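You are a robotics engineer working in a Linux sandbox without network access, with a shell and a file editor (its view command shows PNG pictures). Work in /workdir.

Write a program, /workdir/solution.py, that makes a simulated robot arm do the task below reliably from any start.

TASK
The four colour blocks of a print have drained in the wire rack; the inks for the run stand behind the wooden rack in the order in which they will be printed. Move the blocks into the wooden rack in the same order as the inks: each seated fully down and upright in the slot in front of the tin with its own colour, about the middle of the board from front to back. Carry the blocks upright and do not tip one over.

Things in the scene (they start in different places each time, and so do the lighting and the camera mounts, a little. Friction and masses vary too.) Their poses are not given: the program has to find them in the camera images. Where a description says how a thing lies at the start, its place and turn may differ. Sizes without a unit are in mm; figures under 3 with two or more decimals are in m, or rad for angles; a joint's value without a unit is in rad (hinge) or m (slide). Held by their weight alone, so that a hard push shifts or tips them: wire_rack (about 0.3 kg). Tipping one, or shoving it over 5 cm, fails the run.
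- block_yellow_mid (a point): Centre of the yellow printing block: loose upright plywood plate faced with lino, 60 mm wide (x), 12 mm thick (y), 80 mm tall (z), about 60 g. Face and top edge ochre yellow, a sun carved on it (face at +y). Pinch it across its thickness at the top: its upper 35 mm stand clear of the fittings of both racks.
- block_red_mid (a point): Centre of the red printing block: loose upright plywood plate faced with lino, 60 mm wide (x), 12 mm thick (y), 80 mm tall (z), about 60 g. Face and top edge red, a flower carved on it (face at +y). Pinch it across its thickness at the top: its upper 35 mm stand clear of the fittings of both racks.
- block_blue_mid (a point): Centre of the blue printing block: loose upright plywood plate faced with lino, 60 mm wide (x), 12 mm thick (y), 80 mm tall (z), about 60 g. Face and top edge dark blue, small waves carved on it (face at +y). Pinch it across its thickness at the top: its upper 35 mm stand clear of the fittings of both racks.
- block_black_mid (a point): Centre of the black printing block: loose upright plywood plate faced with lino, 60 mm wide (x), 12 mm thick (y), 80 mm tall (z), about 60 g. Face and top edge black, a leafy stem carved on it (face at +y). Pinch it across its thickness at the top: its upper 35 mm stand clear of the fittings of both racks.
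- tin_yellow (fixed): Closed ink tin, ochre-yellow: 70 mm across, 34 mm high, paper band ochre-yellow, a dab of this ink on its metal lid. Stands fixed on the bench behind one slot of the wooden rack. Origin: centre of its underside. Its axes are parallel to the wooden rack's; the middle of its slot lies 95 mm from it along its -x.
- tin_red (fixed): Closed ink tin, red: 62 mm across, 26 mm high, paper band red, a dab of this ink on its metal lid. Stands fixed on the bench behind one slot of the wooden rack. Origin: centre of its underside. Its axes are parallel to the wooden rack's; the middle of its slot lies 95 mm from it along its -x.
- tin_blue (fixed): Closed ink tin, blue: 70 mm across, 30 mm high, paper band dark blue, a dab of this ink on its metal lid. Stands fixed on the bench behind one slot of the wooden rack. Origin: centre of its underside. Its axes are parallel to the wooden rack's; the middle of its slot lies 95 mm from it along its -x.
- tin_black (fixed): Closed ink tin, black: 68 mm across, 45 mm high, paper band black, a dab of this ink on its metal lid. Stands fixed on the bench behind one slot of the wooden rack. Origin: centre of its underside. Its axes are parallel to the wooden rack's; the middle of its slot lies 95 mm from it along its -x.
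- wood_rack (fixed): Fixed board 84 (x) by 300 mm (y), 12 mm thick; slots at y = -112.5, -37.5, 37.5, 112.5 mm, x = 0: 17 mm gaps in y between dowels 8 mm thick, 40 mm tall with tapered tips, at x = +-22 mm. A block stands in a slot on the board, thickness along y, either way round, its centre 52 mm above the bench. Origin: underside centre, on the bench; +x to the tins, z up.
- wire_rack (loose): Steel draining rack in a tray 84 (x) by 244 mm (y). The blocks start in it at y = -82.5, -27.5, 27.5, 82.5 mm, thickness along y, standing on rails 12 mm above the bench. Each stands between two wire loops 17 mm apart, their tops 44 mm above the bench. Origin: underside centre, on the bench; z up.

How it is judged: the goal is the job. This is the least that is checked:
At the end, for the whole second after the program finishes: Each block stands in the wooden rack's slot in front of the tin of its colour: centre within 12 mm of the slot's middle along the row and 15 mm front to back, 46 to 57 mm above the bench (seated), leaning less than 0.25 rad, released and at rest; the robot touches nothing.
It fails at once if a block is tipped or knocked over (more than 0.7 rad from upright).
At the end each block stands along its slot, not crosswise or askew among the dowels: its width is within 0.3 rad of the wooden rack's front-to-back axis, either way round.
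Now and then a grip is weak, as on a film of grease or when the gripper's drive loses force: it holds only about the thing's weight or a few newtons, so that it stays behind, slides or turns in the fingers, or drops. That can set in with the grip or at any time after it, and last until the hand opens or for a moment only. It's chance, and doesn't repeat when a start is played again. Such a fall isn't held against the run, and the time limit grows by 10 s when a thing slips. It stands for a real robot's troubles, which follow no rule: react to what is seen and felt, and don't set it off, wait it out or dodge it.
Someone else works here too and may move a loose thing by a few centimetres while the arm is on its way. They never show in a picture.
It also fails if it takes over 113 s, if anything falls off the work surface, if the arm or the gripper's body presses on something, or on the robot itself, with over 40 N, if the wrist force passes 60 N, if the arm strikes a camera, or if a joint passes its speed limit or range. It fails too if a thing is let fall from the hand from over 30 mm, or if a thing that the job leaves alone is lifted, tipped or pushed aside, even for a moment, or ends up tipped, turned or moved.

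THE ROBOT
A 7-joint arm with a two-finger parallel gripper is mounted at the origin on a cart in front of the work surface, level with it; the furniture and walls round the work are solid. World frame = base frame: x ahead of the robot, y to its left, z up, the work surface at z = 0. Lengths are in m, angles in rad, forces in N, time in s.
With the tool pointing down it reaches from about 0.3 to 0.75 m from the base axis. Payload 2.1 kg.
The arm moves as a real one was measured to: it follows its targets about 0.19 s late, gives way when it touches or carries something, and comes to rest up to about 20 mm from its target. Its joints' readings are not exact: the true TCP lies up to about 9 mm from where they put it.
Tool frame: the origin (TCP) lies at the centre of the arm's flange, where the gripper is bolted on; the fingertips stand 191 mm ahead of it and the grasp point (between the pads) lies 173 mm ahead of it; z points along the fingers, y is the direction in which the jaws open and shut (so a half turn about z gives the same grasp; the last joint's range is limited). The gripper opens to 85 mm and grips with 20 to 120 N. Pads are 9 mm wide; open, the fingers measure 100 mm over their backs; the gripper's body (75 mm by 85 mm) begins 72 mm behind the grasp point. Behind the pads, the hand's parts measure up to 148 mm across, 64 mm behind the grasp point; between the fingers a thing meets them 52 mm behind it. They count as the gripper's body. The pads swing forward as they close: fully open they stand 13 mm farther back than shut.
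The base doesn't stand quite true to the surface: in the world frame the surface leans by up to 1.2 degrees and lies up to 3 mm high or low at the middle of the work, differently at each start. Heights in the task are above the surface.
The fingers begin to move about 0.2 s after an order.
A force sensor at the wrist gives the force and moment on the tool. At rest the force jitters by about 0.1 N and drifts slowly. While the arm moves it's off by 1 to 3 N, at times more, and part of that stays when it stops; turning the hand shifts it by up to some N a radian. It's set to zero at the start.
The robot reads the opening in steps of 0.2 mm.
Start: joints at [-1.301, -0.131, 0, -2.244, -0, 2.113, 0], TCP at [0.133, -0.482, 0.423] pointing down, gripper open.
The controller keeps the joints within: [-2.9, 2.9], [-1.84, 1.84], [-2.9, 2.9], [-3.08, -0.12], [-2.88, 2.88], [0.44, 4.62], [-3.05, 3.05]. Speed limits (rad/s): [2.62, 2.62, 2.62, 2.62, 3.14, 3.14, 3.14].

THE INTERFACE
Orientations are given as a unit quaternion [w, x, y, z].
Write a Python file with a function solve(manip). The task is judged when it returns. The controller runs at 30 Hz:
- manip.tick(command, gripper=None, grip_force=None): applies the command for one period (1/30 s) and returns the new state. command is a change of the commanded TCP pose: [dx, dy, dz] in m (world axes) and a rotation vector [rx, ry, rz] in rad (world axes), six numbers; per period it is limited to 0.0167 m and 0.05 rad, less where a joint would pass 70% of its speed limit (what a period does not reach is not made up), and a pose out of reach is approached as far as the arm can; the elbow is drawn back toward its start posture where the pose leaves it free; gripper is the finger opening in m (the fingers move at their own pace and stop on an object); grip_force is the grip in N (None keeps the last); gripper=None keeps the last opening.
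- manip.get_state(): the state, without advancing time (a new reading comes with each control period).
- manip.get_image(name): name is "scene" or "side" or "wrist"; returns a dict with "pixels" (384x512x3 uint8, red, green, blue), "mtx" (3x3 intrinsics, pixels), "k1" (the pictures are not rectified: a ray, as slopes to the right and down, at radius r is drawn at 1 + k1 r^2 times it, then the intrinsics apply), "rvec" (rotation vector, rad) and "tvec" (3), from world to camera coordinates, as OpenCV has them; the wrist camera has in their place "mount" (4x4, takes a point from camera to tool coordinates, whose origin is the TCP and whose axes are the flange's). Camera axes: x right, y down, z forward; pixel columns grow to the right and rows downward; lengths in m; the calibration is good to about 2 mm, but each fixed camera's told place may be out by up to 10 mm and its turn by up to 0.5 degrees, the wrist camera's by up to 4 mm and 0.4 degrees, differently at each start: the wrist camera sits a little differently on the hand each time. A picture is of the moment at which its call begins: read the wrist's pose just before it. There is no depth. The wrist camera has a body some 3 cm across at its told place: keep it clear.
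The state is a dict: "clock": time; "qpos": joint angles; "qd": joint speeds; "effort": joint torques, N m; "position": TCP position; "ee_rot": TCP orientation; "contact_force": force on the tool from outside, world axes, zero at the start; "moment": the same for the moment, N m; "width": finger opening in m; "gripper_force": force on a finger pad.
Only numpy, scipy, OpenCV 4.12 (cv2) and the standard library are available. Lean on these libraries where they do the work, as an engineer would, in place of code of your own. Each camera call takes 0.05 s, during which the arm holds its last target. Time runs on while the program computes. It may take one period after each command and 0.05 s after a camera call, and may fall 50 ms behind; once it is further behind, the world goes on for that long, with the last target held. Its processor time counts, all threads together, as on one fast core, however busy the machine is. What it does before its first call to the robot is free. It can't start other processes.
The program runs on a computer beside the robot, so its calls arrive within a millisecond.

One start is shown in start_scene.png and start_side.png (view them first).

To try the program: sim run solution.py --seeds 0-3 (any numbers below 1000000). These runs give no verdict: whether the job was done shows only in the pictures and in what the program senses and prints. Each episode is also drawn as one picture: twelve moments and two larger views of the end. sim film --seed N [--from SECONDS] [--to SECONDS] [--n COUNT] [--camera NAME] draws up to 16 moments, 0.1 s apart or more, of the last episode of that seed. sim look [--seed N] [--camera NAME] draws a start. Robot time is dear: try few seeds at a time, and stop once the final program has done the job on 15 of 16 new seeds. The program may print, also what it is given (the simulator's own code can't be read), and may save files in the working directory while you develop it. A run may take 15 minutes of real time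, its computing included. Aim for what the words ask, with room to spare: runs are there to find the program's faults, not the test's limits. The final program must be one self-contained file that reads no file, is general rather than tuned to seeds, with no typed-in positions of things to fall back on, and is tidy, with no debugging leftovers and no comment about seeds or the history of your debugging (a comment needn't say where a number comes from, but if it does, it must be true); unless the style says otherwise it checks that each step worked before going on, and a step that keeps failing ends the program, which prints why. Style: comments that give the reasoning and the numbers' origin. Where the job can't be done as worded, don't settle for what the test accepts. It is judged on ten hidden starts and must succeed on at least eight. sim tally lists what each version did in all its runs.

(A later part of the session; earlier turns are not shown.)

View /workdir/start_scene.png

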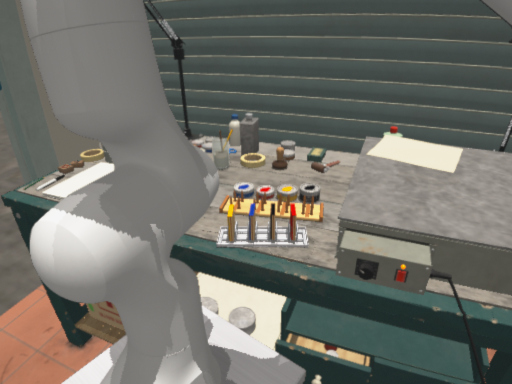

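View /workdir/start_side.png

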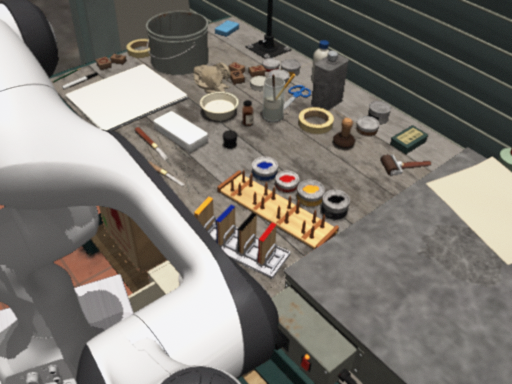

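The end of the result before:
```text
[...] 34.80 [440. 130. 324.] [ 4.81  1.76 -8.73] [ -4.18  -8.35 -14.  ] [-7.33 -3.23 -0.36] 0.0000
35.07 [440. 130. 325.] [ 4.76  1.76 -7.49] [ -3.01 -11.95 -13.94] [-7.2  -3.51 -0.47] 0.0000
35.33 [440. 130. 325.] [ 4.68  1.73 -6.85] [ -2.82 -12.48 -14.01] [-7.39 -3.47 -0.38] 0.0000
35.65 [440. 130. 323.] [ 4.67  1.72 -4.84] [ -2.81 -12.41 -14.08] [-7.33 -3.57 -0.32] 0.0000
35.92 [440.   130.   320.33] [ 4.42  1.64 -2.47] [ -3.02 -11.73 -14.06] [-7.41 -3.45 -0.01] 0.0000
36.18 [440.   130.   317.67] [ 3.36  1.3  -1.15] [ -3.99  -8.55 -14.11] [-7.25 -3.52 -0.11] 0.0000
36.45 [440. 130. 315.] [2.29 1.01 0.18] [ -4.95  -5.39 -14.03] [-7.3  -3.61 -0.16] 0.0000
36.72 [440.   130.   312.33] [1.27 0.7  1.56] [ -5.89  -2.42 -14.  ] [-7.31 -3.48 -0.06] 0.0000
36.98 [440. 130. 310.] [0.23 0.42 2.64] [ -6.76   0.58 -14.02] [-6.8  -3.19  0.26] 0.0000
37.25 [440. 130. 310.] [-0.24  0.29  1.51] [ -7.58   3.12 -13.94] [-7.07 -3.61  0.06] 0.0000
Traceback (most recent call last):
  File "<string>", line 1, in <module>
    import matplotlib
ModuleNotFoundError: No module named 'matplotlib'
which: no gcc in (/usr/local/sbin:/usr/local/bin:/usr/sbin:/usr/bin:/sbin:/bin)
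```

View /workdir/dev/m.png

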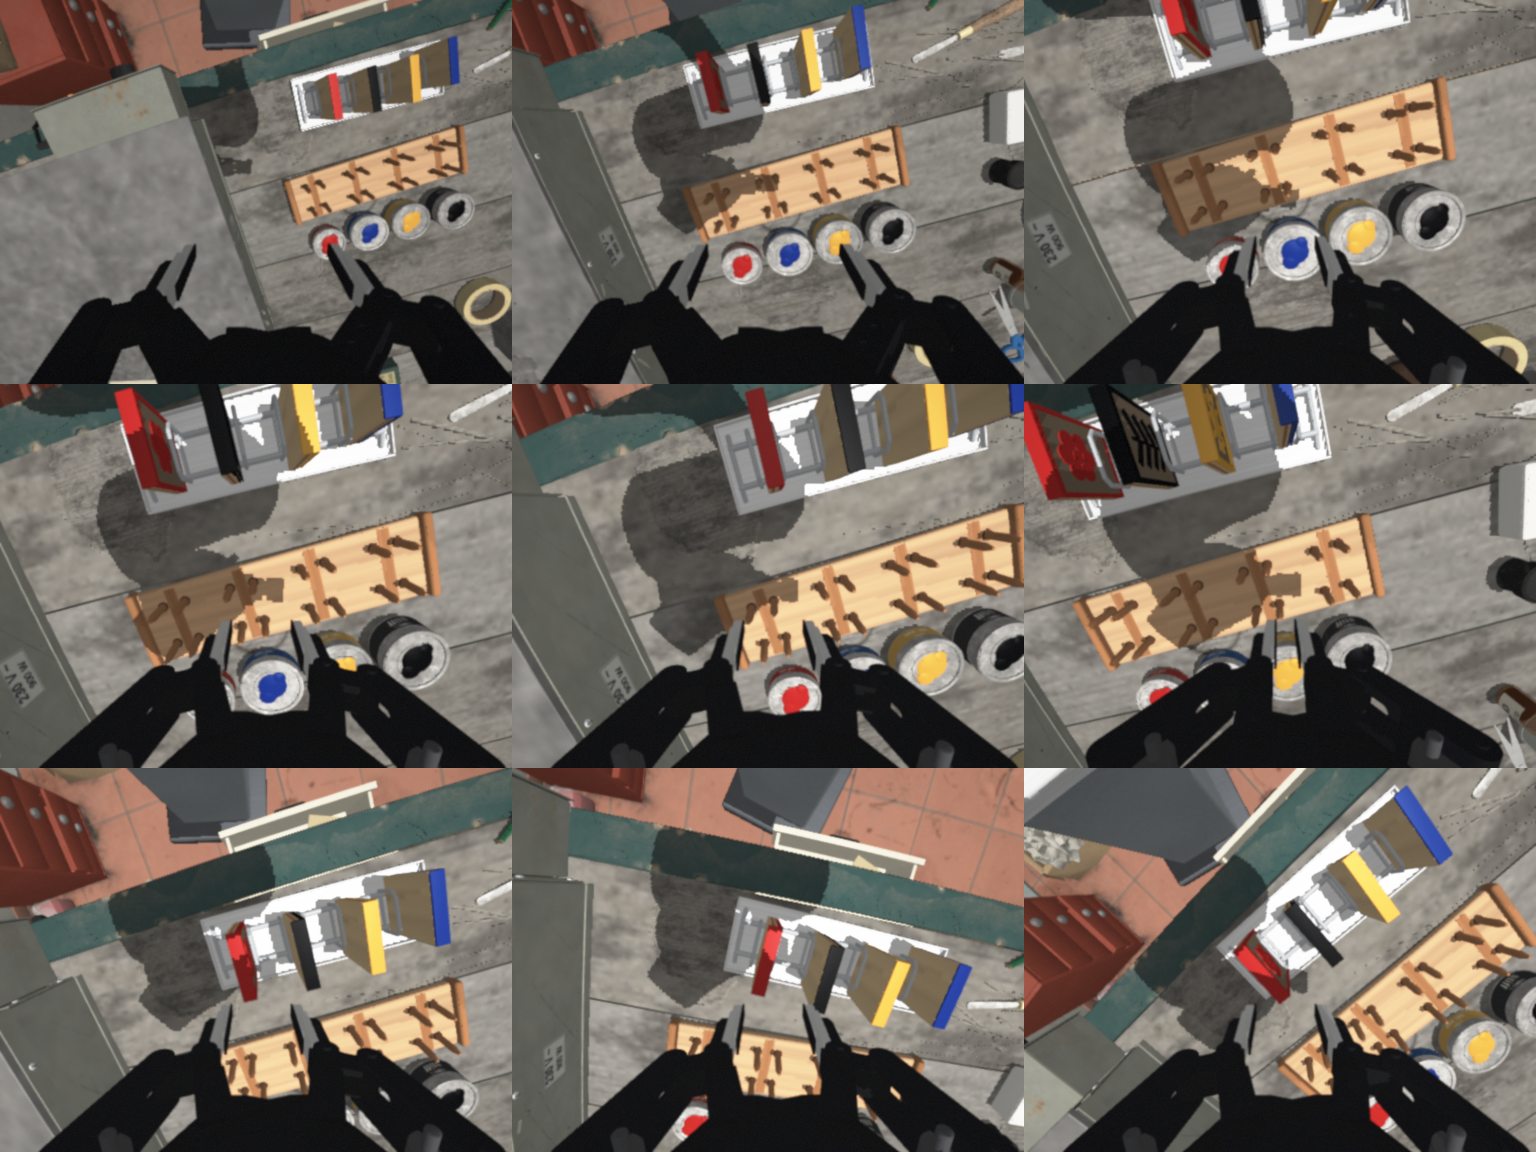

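```bash
cd /workdir; cat > dev/v2.py <<'E'
import pickle,numpy as np,cv2
from scipy.spatial.transform import Rotation as Rot
log,ims=pickle.load(open("dev/p1.pkl","rb"))
np.set_printoptions(precision=1,suppress=True,linewidth=220)
A=[0,0,0,.0825,-.0825,0,.088];D=[.333,0,.316,0,.384,0,.107];AL=np.array([0,-1,1,1,-1,1,1])*np.pi/2
def fk(q):
    T=np.eye(4);zs=[];ps=[]
    for a,d,al,t in zip(A,D,AL,q):
        ca,sa,c,s=np.cos(al),np.sin(al),np.cos(t),np.sin(t)
        T=T@np.array([[c,-s,0,a],[s*ca,c*ca,-sa,-d*sa],[s*sa,c*sa,ca,d*ca],[0,0,0,1]]);zs.append(T[:3,2]);ps.append(T[:3,3])
    zs=np.array(zs);ps=np.array(ps)
    return T,np.vstack([np.cross(zs,T[:3,3]-ps).T,zs.T])
q0=log[0]["qpos"].copy();q=q0.copy()
print(max(np.linalg.norm(fk(l["qpos"])[0][:3,3]-l["position"]) for l in log))
QC=[]
for i,l in enumerate(log):
    for k in range(3):
        T,J=fk(q);e=np.r_[l["cp"]-T[:3,3],(Rot.from_quat(l["cr"])*Rot.from_matrix(T[:3,:3]).inv()).as_rotvec()]
        Jp=np.linalg.pinv(J);q=q+Jp@e+(np.eye(7)-Jp@J)@(q0-q)*(0.02 if k==0 else 0)
    QC.append(q.copy())
    if i%10==0: print("%.2f"%l["clock"],l["qpos"]*1e3,(q-l["qpos"])*1e3,l["qd"]*1e3)
W=[i[2]["pixels"][...,::-1] for i in ims if i[0]=="wrist"]
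cv2.imwrite("dev/m.png",np.vstack([cv2.resize(W[3][100:340,100:470],None,fx=3.5,fy=3.5,interpolation=cv2.INTER_CUBIC),cv2.resize(W[9][80:330,100:470],None,fx=3.5,fy=3.5,interpolation=cv2.INTER_CUBIC)]))
E
python3 dev/v2.py
```

View /workdir/dev/m.png

```text
2.600000000020479e-05
0.03 [-1301.   -128.4     0.1 -2244.8     0.   2112.7     0. ] [-0. -0. -0. -0. -0. -0.  0.] [-0.3 -0.  -0.1  0.7 -1.3  0.3 -0.1]
0.37 [-1300.8  -128.4     0.  -2244.9     0.   2112.6     0. ] [ 6.1 -0.2  6.2  1.8  0.9 -2.  -0.7] [ 7.2  0.   0.6  1.1 -0.1  0.  -0.9]
0.70 [-1279.3  -128.4     4.6 -2244.9    -0.   2112.7     0. ] [ 15.5  -1.3  32.4  10.9   5.7 -12.   -4.3] [104.8   0.1  67.8  -0.6   0.    0.3   0.7]
1.03 [-1227.4  -128.4    46.  -2242.6    -0.   2112.7    -0. ] [ 27.1  -3.6  54.   27.6  15.4 -32.4 -11.6] [209.3   0.1 173.1  31.    0.   -0.1  -0.6]
1.37 [-1137.9  -128.3   114.8 -2223.      7.6  2106.4    -0. ] [ 29.7  -7.1  77.   36.6  21.9 -55.8 -22.6] [319.6   0.8 240.4  86.8  35.5 -72.5  -1.1]
1.70 [-1014.9  -128.4   199.  -2189.     19.9  2074.9    -0. ] [ 15.8 -11.4 102.   37.9  26.5 -59.8 -35.5] [ 403.     0.8  266.2  113.    36.1 -105.4   -1.2]
2.03 [ -871.   -128.4   283.6 -2150.1    31.4  2038.5    -0.3] [-17.4 -16.4 128.6  36.6  32.2 -59.8 -48.6] [ 441.7   -0.   242.4  118.    30.8 -110.6    0.5]
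2.37 [ -723.4  -128.9   353.  -2112.8    40.2  2003.5    -4.7] [-68.5 -20.8 157.   33.7  38.6 -57.  -56. ] [425.6  -5.  175.5 102.4  20.2 -98.8 -13.8]
2.70 [ -589.   -130.6   394.7 -2083.1    44.5  1974.6    -9.7] [-132.6  -23.2  186.9   30.1   45.5  -52.   -59.8] [365.2  -4.2  79.4  73.7   4.5 -73.3  -9.3]
3.03 [ -482.4  -130.8   403.9 -2063.4    44.7  1955.8   -13. ] [-200.7  -25.5  217.7   25.2   51.6  -46.4  -61.4] [249.6   1.5   2.6  42.2  -0.3 -41.4  -5.4]
3.37 [ -419.3  -130.8   396.8 -2055.1    44.7  1947.6   -13.3] [-252.8  -26.3  236.9   21.3   53.5  -42.2  -62.6] [166.5   0.3 -86.4   8.4  -0.2 -11.5  -0.4]
3.70 [ -371.8  -131.    356.3 -2054.6    44.7  1945.8   -14.3] [-300.4  -26.2  278.1   20.8   53.7  -40.5  -61.7] [ 125.1   -0.3 -130.9    0.4   -0.1   -4.4   -3. ]
4.03 [ -331.1  -130.8   315.9 -2054.5    44.7  1944.8   -14.4] [-341.4  -26.4  318.9   20.8   53.8  -39.6  -61.7] [ 117.4    0.3 -111.1   -0.1    0.2   -2.6   -0.4]
4.37 [ -294.4  -130.9   280.6 -2054.6    44.7  1944.3   -14.4] [-378.4  -26.4  354.5   20.8   53.8  -39.   -61.7] [ 103.     0.3 -100.1   -0.5   -0.4   -1.1   -0.5]
4.85 [ -259.2  -130.9   246.7 -2054.6    44.7  1943.7   -14.4] [-411.3  -23.9  393.3   19.5   53.   -34.7  -54.4] [ 64.8  -0.5 -59.8   0.6  -0.3   0.1   0.2]
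5.18 [ -221.3  -126.    235.7 -2054.5    44.7  1943.7   -10.3] [-418.     9.7  459.1   11.4   35.5    8.8   32.6] [198.1  64.8   1.3   0.3   0.1  -0.2 120.3]
5.52 [ -128.1   -73.1   253.4 -2054.6    40.2  1980.4    94.5] [-446.3   71.6  532.3   30.5  -39.    42.6  116.2] [305.1 246.2 130.5   0.4 -62.9 235.  447.4]
5.85 [  -26.1    18.8   286.  -2040.6     9.   2052.3   238.5] [-466.2  102.4  533.4   60.8 -109.3    8.3  132.2] [275.7 278.6  36.6 116.9 -97.  141.3 350.5]
6.18 [   32.7    84.1   286.9 -2002.8    -9.8  2074.3   305.5] [-491.5   61.1  520.1   34.7 -109.3   -8.3   94.2] [ 82.5  87.4 -24.   70.4 -12.5   6.4  62.3]
6.52 [   59.9    90.9   259.3 -1993.7   -10.2  2074.4   308.7] [-505.8   52.4  534.    25.5 -105.8   -8.1   88.8] [ 84.3   0.7 -95.4   8.9   0.8  -0.9  -0.9]
6.85 [   88.7    90.9   230.  -1993.    -10.1  2074.4   308.7] [-524.5   51.   552.5   24.7 -103.5   -7.9   87.2] [ 82.9   0.2 -82.5   1.7  -0.4   0.2  -0.4]
7.23 [  118.1    91.    200.1 -1992.5   -10.1  2074.4   308.6] [-545.9   49.8  573.9   24.2 -101.7   -7.7   85.9] [ 69.3   0.8 -71.7   0.2  -0.5  -0.8   0.3]
7.57 [  137.7    91.8   180.3 -1992.4   -10.1  2075.3   308.7] [-548.7   78.9  582.4   31.9 -124.8    5.4  101.9] [ 64.6  22.  -63.9   0.6  -0.3  27.9   0.5]
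7.90 [  160.6   131.    159.3 -1985.3   -10.1  2110.2   308.7] [-520.6  143.5  569.    58.8 -203.4   13.   154. ] [ 71.3 227.4 -63.3  59.2   0.5 168.5   0.8]
8.23 [  185.3   229.9   138.  -1949.4   -18.3  2170.7   314.7] [-476.6  154.8  534.2   73.9 -267.3   -7.7  192. ] [ 74.2 326.  -63.1 146.2 -30.6 167.4  23.2]
8.57 [  207.7   319.1   118.2 -1902.1   -23.6  2208.9   318.9] [-456.3  109.7  513.9   53.3 -280.6  -28.9  197.9] [ 56.7 177.9 -54.1 113.6  -0.2  56.3   0.2]
8.90 [  223.1   344.    103.  -1881.9   -23.6  2214.1   318.9] [-454.5   81.6  509.7   33.5 -270.7  -31.4  191.5] [ 38.6  -1.9 -40.6  14.1  -0.6  -0.5  -0.1]
9.23 [  234.9   343.9    90.7 -1879.5   -23.6  2214.    318.8] [-453.8   78.1  507.7   30.6 -262.4  -29.7  186.4] [ 32.6  -0.3 -34.    0.1   0.7  -0.1  -0.1]
9.57 [  245.    343.9    79.8 -1879.4   -23.6  2214.1   318.8] [-454.4   75.3  507.7   30.3 -256.3  -28.6  182.5] [ 28.4  -0.2 -29.6   1.5   0.4  -0.2   0.1]
9.95 [  254.4   344.     70.1 -1879.2   -23.6  2214.    318.8] [-459.4   65.   511.3   14.6 -248.8  -19.8  180.4] [ 21.2  -0.1 -21.2   0.3   0.3  -0.   -0.1]
10.28 [  265.1   343.4    65.3 -1893.7   -23.6  2226.4   321.4] [-488.7   -4.7  531.1  -98.1 -220.8   34.2  181.9] [  45.1  -21.3   -2.6 -193.    -0.2  154.2   37.8]
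10.62 [  284.    302.1    65.1 -2006.1   -23.6  2290.5   339.6] [-525.8  -17.9  551.   -84.7 -198.    22.   166.5] [  51.7 -185.5   -0.7 -349.8    0.2  159.    51.2]
10.95 [  294.5   261.1    60.4 -2069.9   -23.6  2315.    346.4] [-542.1   21.7  561.9  -25.1 -199.2   -0.6  161.4] [ 13.8 -43.6 -23.2 -47.    0.1  14.   -0.2]
11.28 [  299.6   257.9    53.5 -2073.8   -23.6  2316.9   346.3] [-551.4   25.8  573.2  -21.2 -201.3   -2.7  162.9] [ 17.9   0.  -19.   -2.   -0.4   2.1  -0. ]
11.62 [  305.4   257.9    47.9 -2073.9   -23.6  2317.2   346.3] [-560.4   26.4  582.1  -21.  -202.7   -3.2  163.9] [ 15.9   0.8 -16.   -0.7  -0.2   0.    0.4]
12.00 [  310.4   257.9    42.6 -2074.    -23.6  2317.3   346.3] [-575.4   21.8  589.1  -27.1 -200.    -1.   154.7] [  8.7  -0.9 -14.2  -1.3  -0.1   1.4  -0.3]
12.33 [  310.4   248.     17.9 -2091.1   -23.6  2323.7   345. ] [-642.4   -9.   607.3  -57.9 -169.4   11.    68.9] [ -16.2  -76.8 -149.1 -118.7   -0.1   38.1  -65.6]
12.67 [  270.7   215.6   -21.4 -2137.2   -18.5  2336.8   276. ] [-658.5   -3.8  640.7  -43.3 -153.3    9.6   65.7] [-141.4  -89.6  -85.3 -119.    22.5   30.5 -220.9]
13.00 [  250.7   199.5   -30.6 -2158.    -15.8  2342.3   246.5] [-647.6   12.2  656.3  -23.6 -157.5    4.3   93.6] [ -2.7 -10.3  -3.2 -15.3   0.4   5.7  -1.1]
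13.33 [  250.7   199.    -30.6 -2159.3   -15.8  2343.1   246.5] [-653.1   13.6  661.9  -22.3 -159.5    3.2   95. ] [-1.3  0.6 -2.9 -0.1 -0.3  1.4 -0.1]
13.67 [  250.7   198.9   -30.6 -2159.3   -15.8  2343.1   246.5] [-657.4   14.4  666.4  -22.2 -161.1    3.    96.1] [-0.  -0.5 -2.  -1.  -0.1 -0.4 -0.3]
14.05 [  250.7   198.9   -30.5 -2159.3   -15.8  2343.2   246.5] [-647.4   22.2  673.5  -14.3 -168.8   -0.2  117.6] [-0.1  0.6  3.9  0.   0.2  1.2 -0.4]
14.38 [  273.1   199.1    -0.2 -2156.3   -14.   2345.    270.3] [-542.   103.7  663.8   75.9 -236.2  -39.1  271.7] [234.6   9.  168.4  67.5  -1.   -0.6 346.5]
14.72 [  383.    248.8    52.9 -2074.8   -14.   2343.5   423. ] [-521.7  139.8  601.1  105.3 -289.4  -82.9  251.9] [296.4 250.6  95.4 329.   -0.2 -41.1 374.8]
15.05 [  424.3   302.5    59.4 -2009.4   -14.   2331.    470.6] [-545.8   87.1  581.8   45.3 -284.7  -71.4  205.5] [  0.9  46.9 -13.   53.7  -0.9 -15.7  -0.4]
15.38 [  424.2   305.3    56.5 -2004.3   -14.   2328.1   470.6] [-537.1   81.8  575.2   40.  -279.1  -67.4  201.9] [ 0.3  0.3 -5.7  3.   0.2 -1.7  0.2]
15.72 [  424.2   305.4    54.7 -2004.2   -14.   2327.9   470.6] [-530.5   79.9  569.7   39.6 -275.   -66.4  199.2] [-0.  -0.3 -6.  -0.5  0.   0.3 -0.3]
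16.10 [  427.8   305.3    50.1 -2004.2   -14.   2327.9   470.6] [-535.9   68.9  571.    27.2 -266.7  -61.5  191.6] [ 12.9  -0.2 -14.8   0.6  -0.5  -0.3  -0.5]
16.43 [  429.1   301.9    38.  -2012.4   -14.   2326.8   470.5] [-613.9  -42.5  606.4 -101.3 -196.3  -15.2  116. ] [  -0.4  -83.8  -81.4 -157.5    0.5    0.2    0.4]
16.77 [  416.2   195.9     2.  -2150.3   -14.   2328.3   441.6] [-722.9 -149.9  673.8 -178.3  -26.9   35.8  -43.8] [-113.1 -511.8 -111.5 -597.8    0.8   40.2 -211.7]
17.10 [  372.8    20.    -36.3 -2349.9   -14.   2346.8   363.2] [-734.2 -136.5  700.8 -116.3  117.2   24.8 -137.6] [-113.2 -468.4 -100.9 -511.7   -1.1   45.7 -208. ]
17.43 [  349.2   -82.7   -53.5 -2459.    -14.1  2357.1   323. ] [-735.7  -66.4  730.   -31.5  147.8   12.3 -134.6] [ -26.5 -135.8   -0.  -140.5    0.6   20.9  -32.4]
17.77 [  348.1   -94.6   -53.5 -2473.1   -14.   2361.5   321.1] [-755.3  -57.   750.8  -17.3  153.4    7.5 -136.9] [ 0.4  1.  -0.4 -2.4  1.7  2.9 -1.8]
18.10 [  347.9   -94.5   -53.5 -2473.2   -14.   2361.7   320.7] [-772.   -59.2  767.7  -17.1  158.1    6.7 -140. ] [-2.3 -0.9  1.  -0.  -0.  -0.5 -1.2]
18.58 [  346.2   -94.6   -53.5 -2473.1   -14.   2361.7   319.3] [-784.1  -61.   781.5  -17.   162.1    6.3 -141.7] [-1.1 -0.1  0.6  0.8  0.4 -0.2 -1.5]
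18.92 [  346.1   -94.6   -53.5 -2473.1   -14.   2361.8   287.5] [-782.   -60.8  779.7  -17.1  161.6    6.4 -240.1] [  -0.9    0.7   -0.5    0.3    0.7    1.1 -351.4]
19.25 [  346.1   -94.6   -53.5 -2473.1   -14.   2361.8    60.1] [-763.   -58.2  760.4  -17.2  156.1    6.8 -296.3] [   0.8    0.3    0.1    0.    -1.1   -0.4 -857.9]
19.58 [  346.1   -94.6   -53.5 -2473.2   -14.1  2361.8  -149.4] [-762.7  -58.3  760.3  -17.2  156.1    6.9 -168.3] [   0.5   -0.2    0.1   -0.8   -0.5   -0.3 -276. ]
19.92 [  346.1   -94.5   -53.5 -2473.2   -14.1  2361.8  -179.3] [-768.9  -59.1  766.5  -17.1  157.9    6.7 -139.7] [  0.9   0.4   0.7  -0.1   0.8   0.3 -14.1]
20.25 [  346.1   -94.5   -53.5 -2473.2   -13.9  2361.8  -181. ] [-774.   -59.8  771.5  -17.   159.2    6.5 -139.1] [ 1.3 -0.6 -0.7  0.   0.1 -0.  -0.8]
20.63 [  346.1   -94.6   -53.5 -2473.2   -14.   2361.9  -181.3] [-778.   -60.2  775.5  -17.   160.4    6.4 -139.5] [-0.7  0.2 -0.5 -0.1 -0.5 -0.1 -0.5]
20.97 [  344.5   -94.5   -53.5 -2473.2   -13.9  2361.8  -181.1] [-789.4  -62.   788.6  -16.9  164.1    6.   -44.9] [-25.    0.1  -0.9   0.5   9.5  -0.4  36.3]
21.30 [  330.2   -94.5   -45.7 -2473.2   -12.6  2361.8    -1.3] [-812.6  -67.5  818.5  -16.6  174.3    4.8  106.8] [-60.3   0.2  64.9  -0.7   1.4   0.  962. ]
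21.63 [  307.2   -94.6   -20.2 -2473.2   -12.4  2361.7   378.9] [-833.7  -74.7  837.3  -16.1  188.6    3.3  100.1] [ -68.8    0.2   71.6   -0.9    1.5   -0.2 1159.1]
21.97 [  290.    -94.5    -3.  -2473.2   -12.4  2361.8   682.4] [-838.2  -78.7  841.9  -15.8  196.2    2.3  -37.1] [-28.3   0.7  26.7   0.2   0.3  -0.1 566.1]
22.30 [  287.    -94.5    -0.7 -2473.2   -11.8  2361.8   763.8] [-837.7  -79.2  842.1  -15.8  196.4    2.2 -113. ] [-0.2 -0.3  0.6 -0.2  3.2  0.7 47.4]
22.63 [  287.    -94.6    -0.8 -2473.3   -11.6  2361.8   768.9] [-839.1  -79.4  843.6  -15.7  196.8    2.1 -118.5] [ 0.5 -0.4  1.2 -0.4  0.1 -0.7  2.6]
22.97 [  287.    -94.5    -0.7 -2473.2   -11.6  2361.8   769.3] [-840.3  -79.6  844.7  -15.8  197.2    2.1 -119.2] [-0.  -0.4  1.3  0.6  0.5  0.3 -0. ]
23.35 [  287.    -94.5    -0.8 -2473.3   -11.6  2361.8   769.4] [-838.8  -76.1  843.5  -16.8  194.     5.8 -145.8] [-0.4 -0.2  0.1 -1.3  0.6 -0.3 -0.4]
23.68 [  286.9   -94.5    -0.8 -2481.4   -11.6  2372.5   686.4] [-818.6  -44.   825.2  -18.3  162.2   27.1 -291. ] [   0.     0.7    0.   -57.8    0.6   76.8 -684.2]
24.02 [  287.1   -89.7    -0.7 -2501.4   -11.6  2402.6   422.8] [-803.7  -22.3  810.7   -5.5  135.2   23.1 -216.5] [   1.8   43.4   -0.1  -35.7   -0.3   81.1 -655.1]
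24.35 [  288.2   -79.3    -0.8 -2504.6   -11.6  2415.1   321.1] [-802.6  -31.3  808.5   -2.6  133.6   11.8 -123.2] [  2.    4.4   0.1  -0.8   0.5   4.3 -60.3]
24.68 [  288.5   -79.2    -0.7 -2504.7   -11.6  2415.6   314.7] [-801.5  -31.3  807.1   -2.5  133.3   11.3 -116.5] [ 0.2  0.3 -0.4 -0.7 -0.3  0.  -3.4]
25.02 [  288.6   -79.3    -0.8 -2504.7   -11.6  2415.6   314.4] [-800.5  -31.1  806.1   -2.6  133.    11.4 -116. ] [ 0.1  0.4 -1.4  0.   0.4  0.  -0.2]
25.40 [  288.7   -79.2    -0.8 -2504.7   -11.5  2415.6   314.3] [-798.5  -29.1  807.9   -0.7  131.    11.1 -110.3] [ 4.5 -0.5 -0.2  0.  -0.2  1.6 -0.6]
25.73 [  293.2   -79.2    -0.8 -2504.7   -11.6  2416.1   314.3] [-800.2  -25.8  811.8    2.3  127.8   10.4 -100.9] [16.9 -0.6 -1.  -0.1 -0.6  1.7 -0.5]
26.07 [  298.4   -79.2    -0.8 -2504.7   -11.6  2416.9   314.3] [-802.7  -22.4  815.7    5.5  124.3    9.4  -91.4] [15.5  0.9 -0.4  0.1 -0.2  2.3 -0.1]
26.40 [  303.6   -78.4    -0.7 -2504.7   -11.6  2418.    314.3] [-805.4  -19.6  819.7    8.7  120.7    8.   -81.9] [15.9  3.2  0.4 -0.4 -0.   4.4 -0.4]
26.73 [  308.9   -77.6    -0.7 -2504.7   -11.6  2419.2   314.3] [-808.3  -17.2  823.3   11.7  117.4    6.5  -73.3] [15.8  3.1 -0.1 -0.3  0.3  3.2 -0.4]
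27.07 [  311.6   -77.     -0.8 -2504.7   -11.6  2419.8   314.3] [-810.6  -17.7  822.9   11.7  117.3    5.9  -73.3] [-0.4  0.4 -0.1  0.2  0.8  0.1 -0.3]
27.45 [  311.7   -76.9    -0.7 -2504.7   -11.6  2419.8   314.3] [-811.5  -19.9  819.8    9.7  119.4    6.1  -79. ] [ 0.2 -0.5 -0.7  0.9  0.2  0.9  0.3]
27.78 [  311.7   -77.     -0.8 -2504.7   -11.6  2419.8   314.3] [-813.3  -23.3  815.     6.5  122.8    6.4  -88.3] [-0.2 -0.1 -0.6 -0.1 -0.1  0.4 -0.3]
28.12 [  311.7   -77.     -3.3 -2504.7   -11.6  2419.9   314.3] [-815.1  -26.7  812.8    3.2  126.1    6.6  -97.6] [ -0.5  -0.3 -16.3  -0.3  -0.8  -0.5  -0.7]
28.45 [  311.6   -76.9    -8.6 -2504.7   -11.5  2419.8   314.3] [-817.1  -30.   813.3    0.2  129.2    7.  -106.8] [ -0.9  -0.9 -15.3   1.   -0.1   0.5  -0.6]
28.78 [  311.7   -77.    -13.5 -2504.7   -11.6  2419.9   314.4] [-818.9  -32.8  814.    -2.6  131.9    7.2 -115.2] [ -0.    0.  -15.1  -0.4  -0.1  -0.3   0.5]
29.12 [  311.6   -77.    -15.7 -2504.6   -11.6  2419.8   314.2] [-818.8  -32.9  816.2   -2.6  131.9    7.2 -115. ] [ 0.5  0.3 -0.2 -0.7 -0.   0.3 -0.1]
29.50 [  311.7   -77.    -15.7 -2504.6   -11.6  2419.8   314.3] [-821.4  -25.5  816.9    3.4  123.9    6.8 -110.4] [ 0.2  0.   0.3  0.3  0.9 -0.1 -0.2]
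29.83 [  310.8   -77.    -15.8 -2504.7   -11.6  2419.9   314.3] [-824.5  -13.3  817.9   13.6  110.4    5.9 -102.6] [-4.6 -0.1 -0.3 -0.   1.   0.6  0.6]
30.17 [  309.1   -75.7   -16.  -2504.6   -11.6  2422.2   314.3] [-826.1   -2.3  818.7   23.8   97.     2.6  -94.7] [-4.9  8.6 -0.1  0.9 -0.2 10.2 -0.6]
30.50 [  307.4   -69.7   -16.1 -2498.3   -11.6  2422.9   313.8] [-827.4    4.   818.8   27.8   83.3    0.8  -86.2] [-5.4 25.  -0.8 30.   0.1  0.5 -4.2]
30.83 [  305.6   -60.7   -16.3 -2488.1   -11.5  2422.9   311.8] [-827.5    6.2  818.6   26.9   71.    -0.4  -76.9] [-6.1 27.6 -0.3 31.2 -0.1 -0.3 -6.5]
31.17 [  304.4   -54.7   -16.2 -2482.1   -11.6  2422.9   310.8] [-825.7    0.2  817.9   20.9   71.    -0.5  -75.9] [-0.2  4.3  0.5  2.9  0.4 -0.   0.3]
31.55 [  304.3   -54.5   -16.3 -2482.    -11.6  2422.9   310.8] [-823.3   -7.3  817.3   14.5   79.     0.4  -80.5] [ 0.9  0.2  0.   0.7  0.4  0.  -0.7]
31.88 [  304.3   -54.5   -16.3 -2482.    -11.6  2422.9   310.7] [-820.   -19.6  816.7    4.2   92.5    1.6  -88.4] [-1.   0.1  0.3  1.3  0.7 -0.5 -0.4]
32.22 [  304.3   -54.5   -16.3 -2481.9   -11.6  2422.9   310.7] [-816.5  -31.8  816.1   -6.1  106.     2.6  -96.3] [ 0.7  0.1 -0.2  0.5 -0.1  0.2  0.7]
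32.55 [  304.3   -54.4   -16.3 -2483.7   -11.6  2422.9   310.7] [-812.9  -44.2  815.4  -14.4  119.4    3.5 -104.2] [  0.6  -0.2   0.5 -13.    0.6  -0.1   0.5]
32.88 [  304.3   -54.5   -16.3 -2488.5   -11.6  2422.9   310.7] [-809.4  -55.1  814.7  -18.7  131.4    4.1 -111.2] [ -0.6   0.6   0.3 -13.8   0.1   0.4   0. ]
33.22 [  304.3   -54.5   -16.3 -2490.8   -11.6  2422.9   310.8] [-809.8  -55.2  815.1  -16.5  131.5    4.2 -111.3] [-0.6 -0.5 -0.2 -0.  -0.3  0.6 -0.1]
33.60 [  304.3   -54.5   -16.3 -2490.8   -11.6  2422.9   310.8] [-808.7  -60.9  813.9  -14.9  136.8   -1.9 -115.2] [ 0.8 -0.3  0.2  0.5  0.1 -0.6 -0.3]
33.93 [  304.3   -57.9   -16.3 -2490.8   -11.6  2422.9   310.8] [-807.   -66.9  811.8  -12.1  145.2  -12.  -121.5] [ -0.1 -20.6   0.   -0.6   0.    0.1  -0. ]
34.27 [  304.3   -64.7   -16.3 -2490.8   -11.6  2422.9   310.8] [-805.3  -69.3  809.8   -9.3  153.2  -22.1 -127.6] [ -0.2 -18.9   0.8   0.3   0.4  -0.2   0.3]
34.60 [  304.3   -71.    -16.2 -2490.8   -11.6  2422.9   310.7] [-803.7  -72.1  807.7   -6.3  160.8  -32.3 -133.3] [  0.1 -19.1   0.1  -0.1   0.1  -0.4  -0. ]
34.93 [  304.3   -77.2   -16.2 -2490.8   -11.6  2422.9   310.8] [-802.4  -73.9  805.8   -3.6  167.3  -41.4 -138.3] [ -0.3 -19.5  -0.5   0.    1.3  -2.9  -0.3]
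35.27 [  304.2   -81.3   -16.3 -2490.8   -11.6  2420.6   310.8] [-802.8  -69.8  806.4   -3.6  167.5  -39.1 -138.4] [-0.4 -1.1  0.1 -0.3 -0.3 -0.9  0.5]
35.65 [  304.3   -81.4   -16.3 -2490.8   -11.5  2420.5   310.8] [-804.6  -64.6  808.5   -5.4  163.4  -33.  -135.3] [0.3 0.  0.5 0.7 0.  0.6 0.5]
35.98 [  304.3   -81.4   -16.3 -2492.3   -11.6  2420.5   310.8] [-807.   -55.7  811.4   -6.8  156.2  -22.9 -129.8] [ -0.3   0.4   0.1 -12.3  -0.4   0.6   0.4]
36.32 [  304.3   -81.3   -16.3 -2496.6   -11.6  2420.5   310.7] [-809.2  -46.6  814.    -5.5  148.3  -12.7 -123.8] [  0.    0.4  -0.2 -12.6  -0.4  -0.9   0.2]
36.65 [  304.3   -81.4   -16.3 -2500.6   -11.6  2420.6   310.7] [-811.3  -37.2  816.4   -4.2  140.1   -2.7 -117.6] [ -0.4  -0.6   0.9 -11.8  -0.2  -0.2   1. ]
36.98 [  304.3   -81.4   -16.3 -2504.5   -11.5  2420.6   310.8] [-813.   -28.6  818.3   -2.8  132.2    6.4 -111.8] [ -0.2   0.5  -1.6 -11.3  -0.4  -0.5   0.1]
37.32 [  304.3   -79.9   -16.3 -2505.8   -11.6  2420.6   310.7] [-812.6  -30.   817.9   -1.5  132.2    6.4 -111.8] [ 0.1  1.  -0.4 -0.1 -0.2 -0.2  0.3]
```

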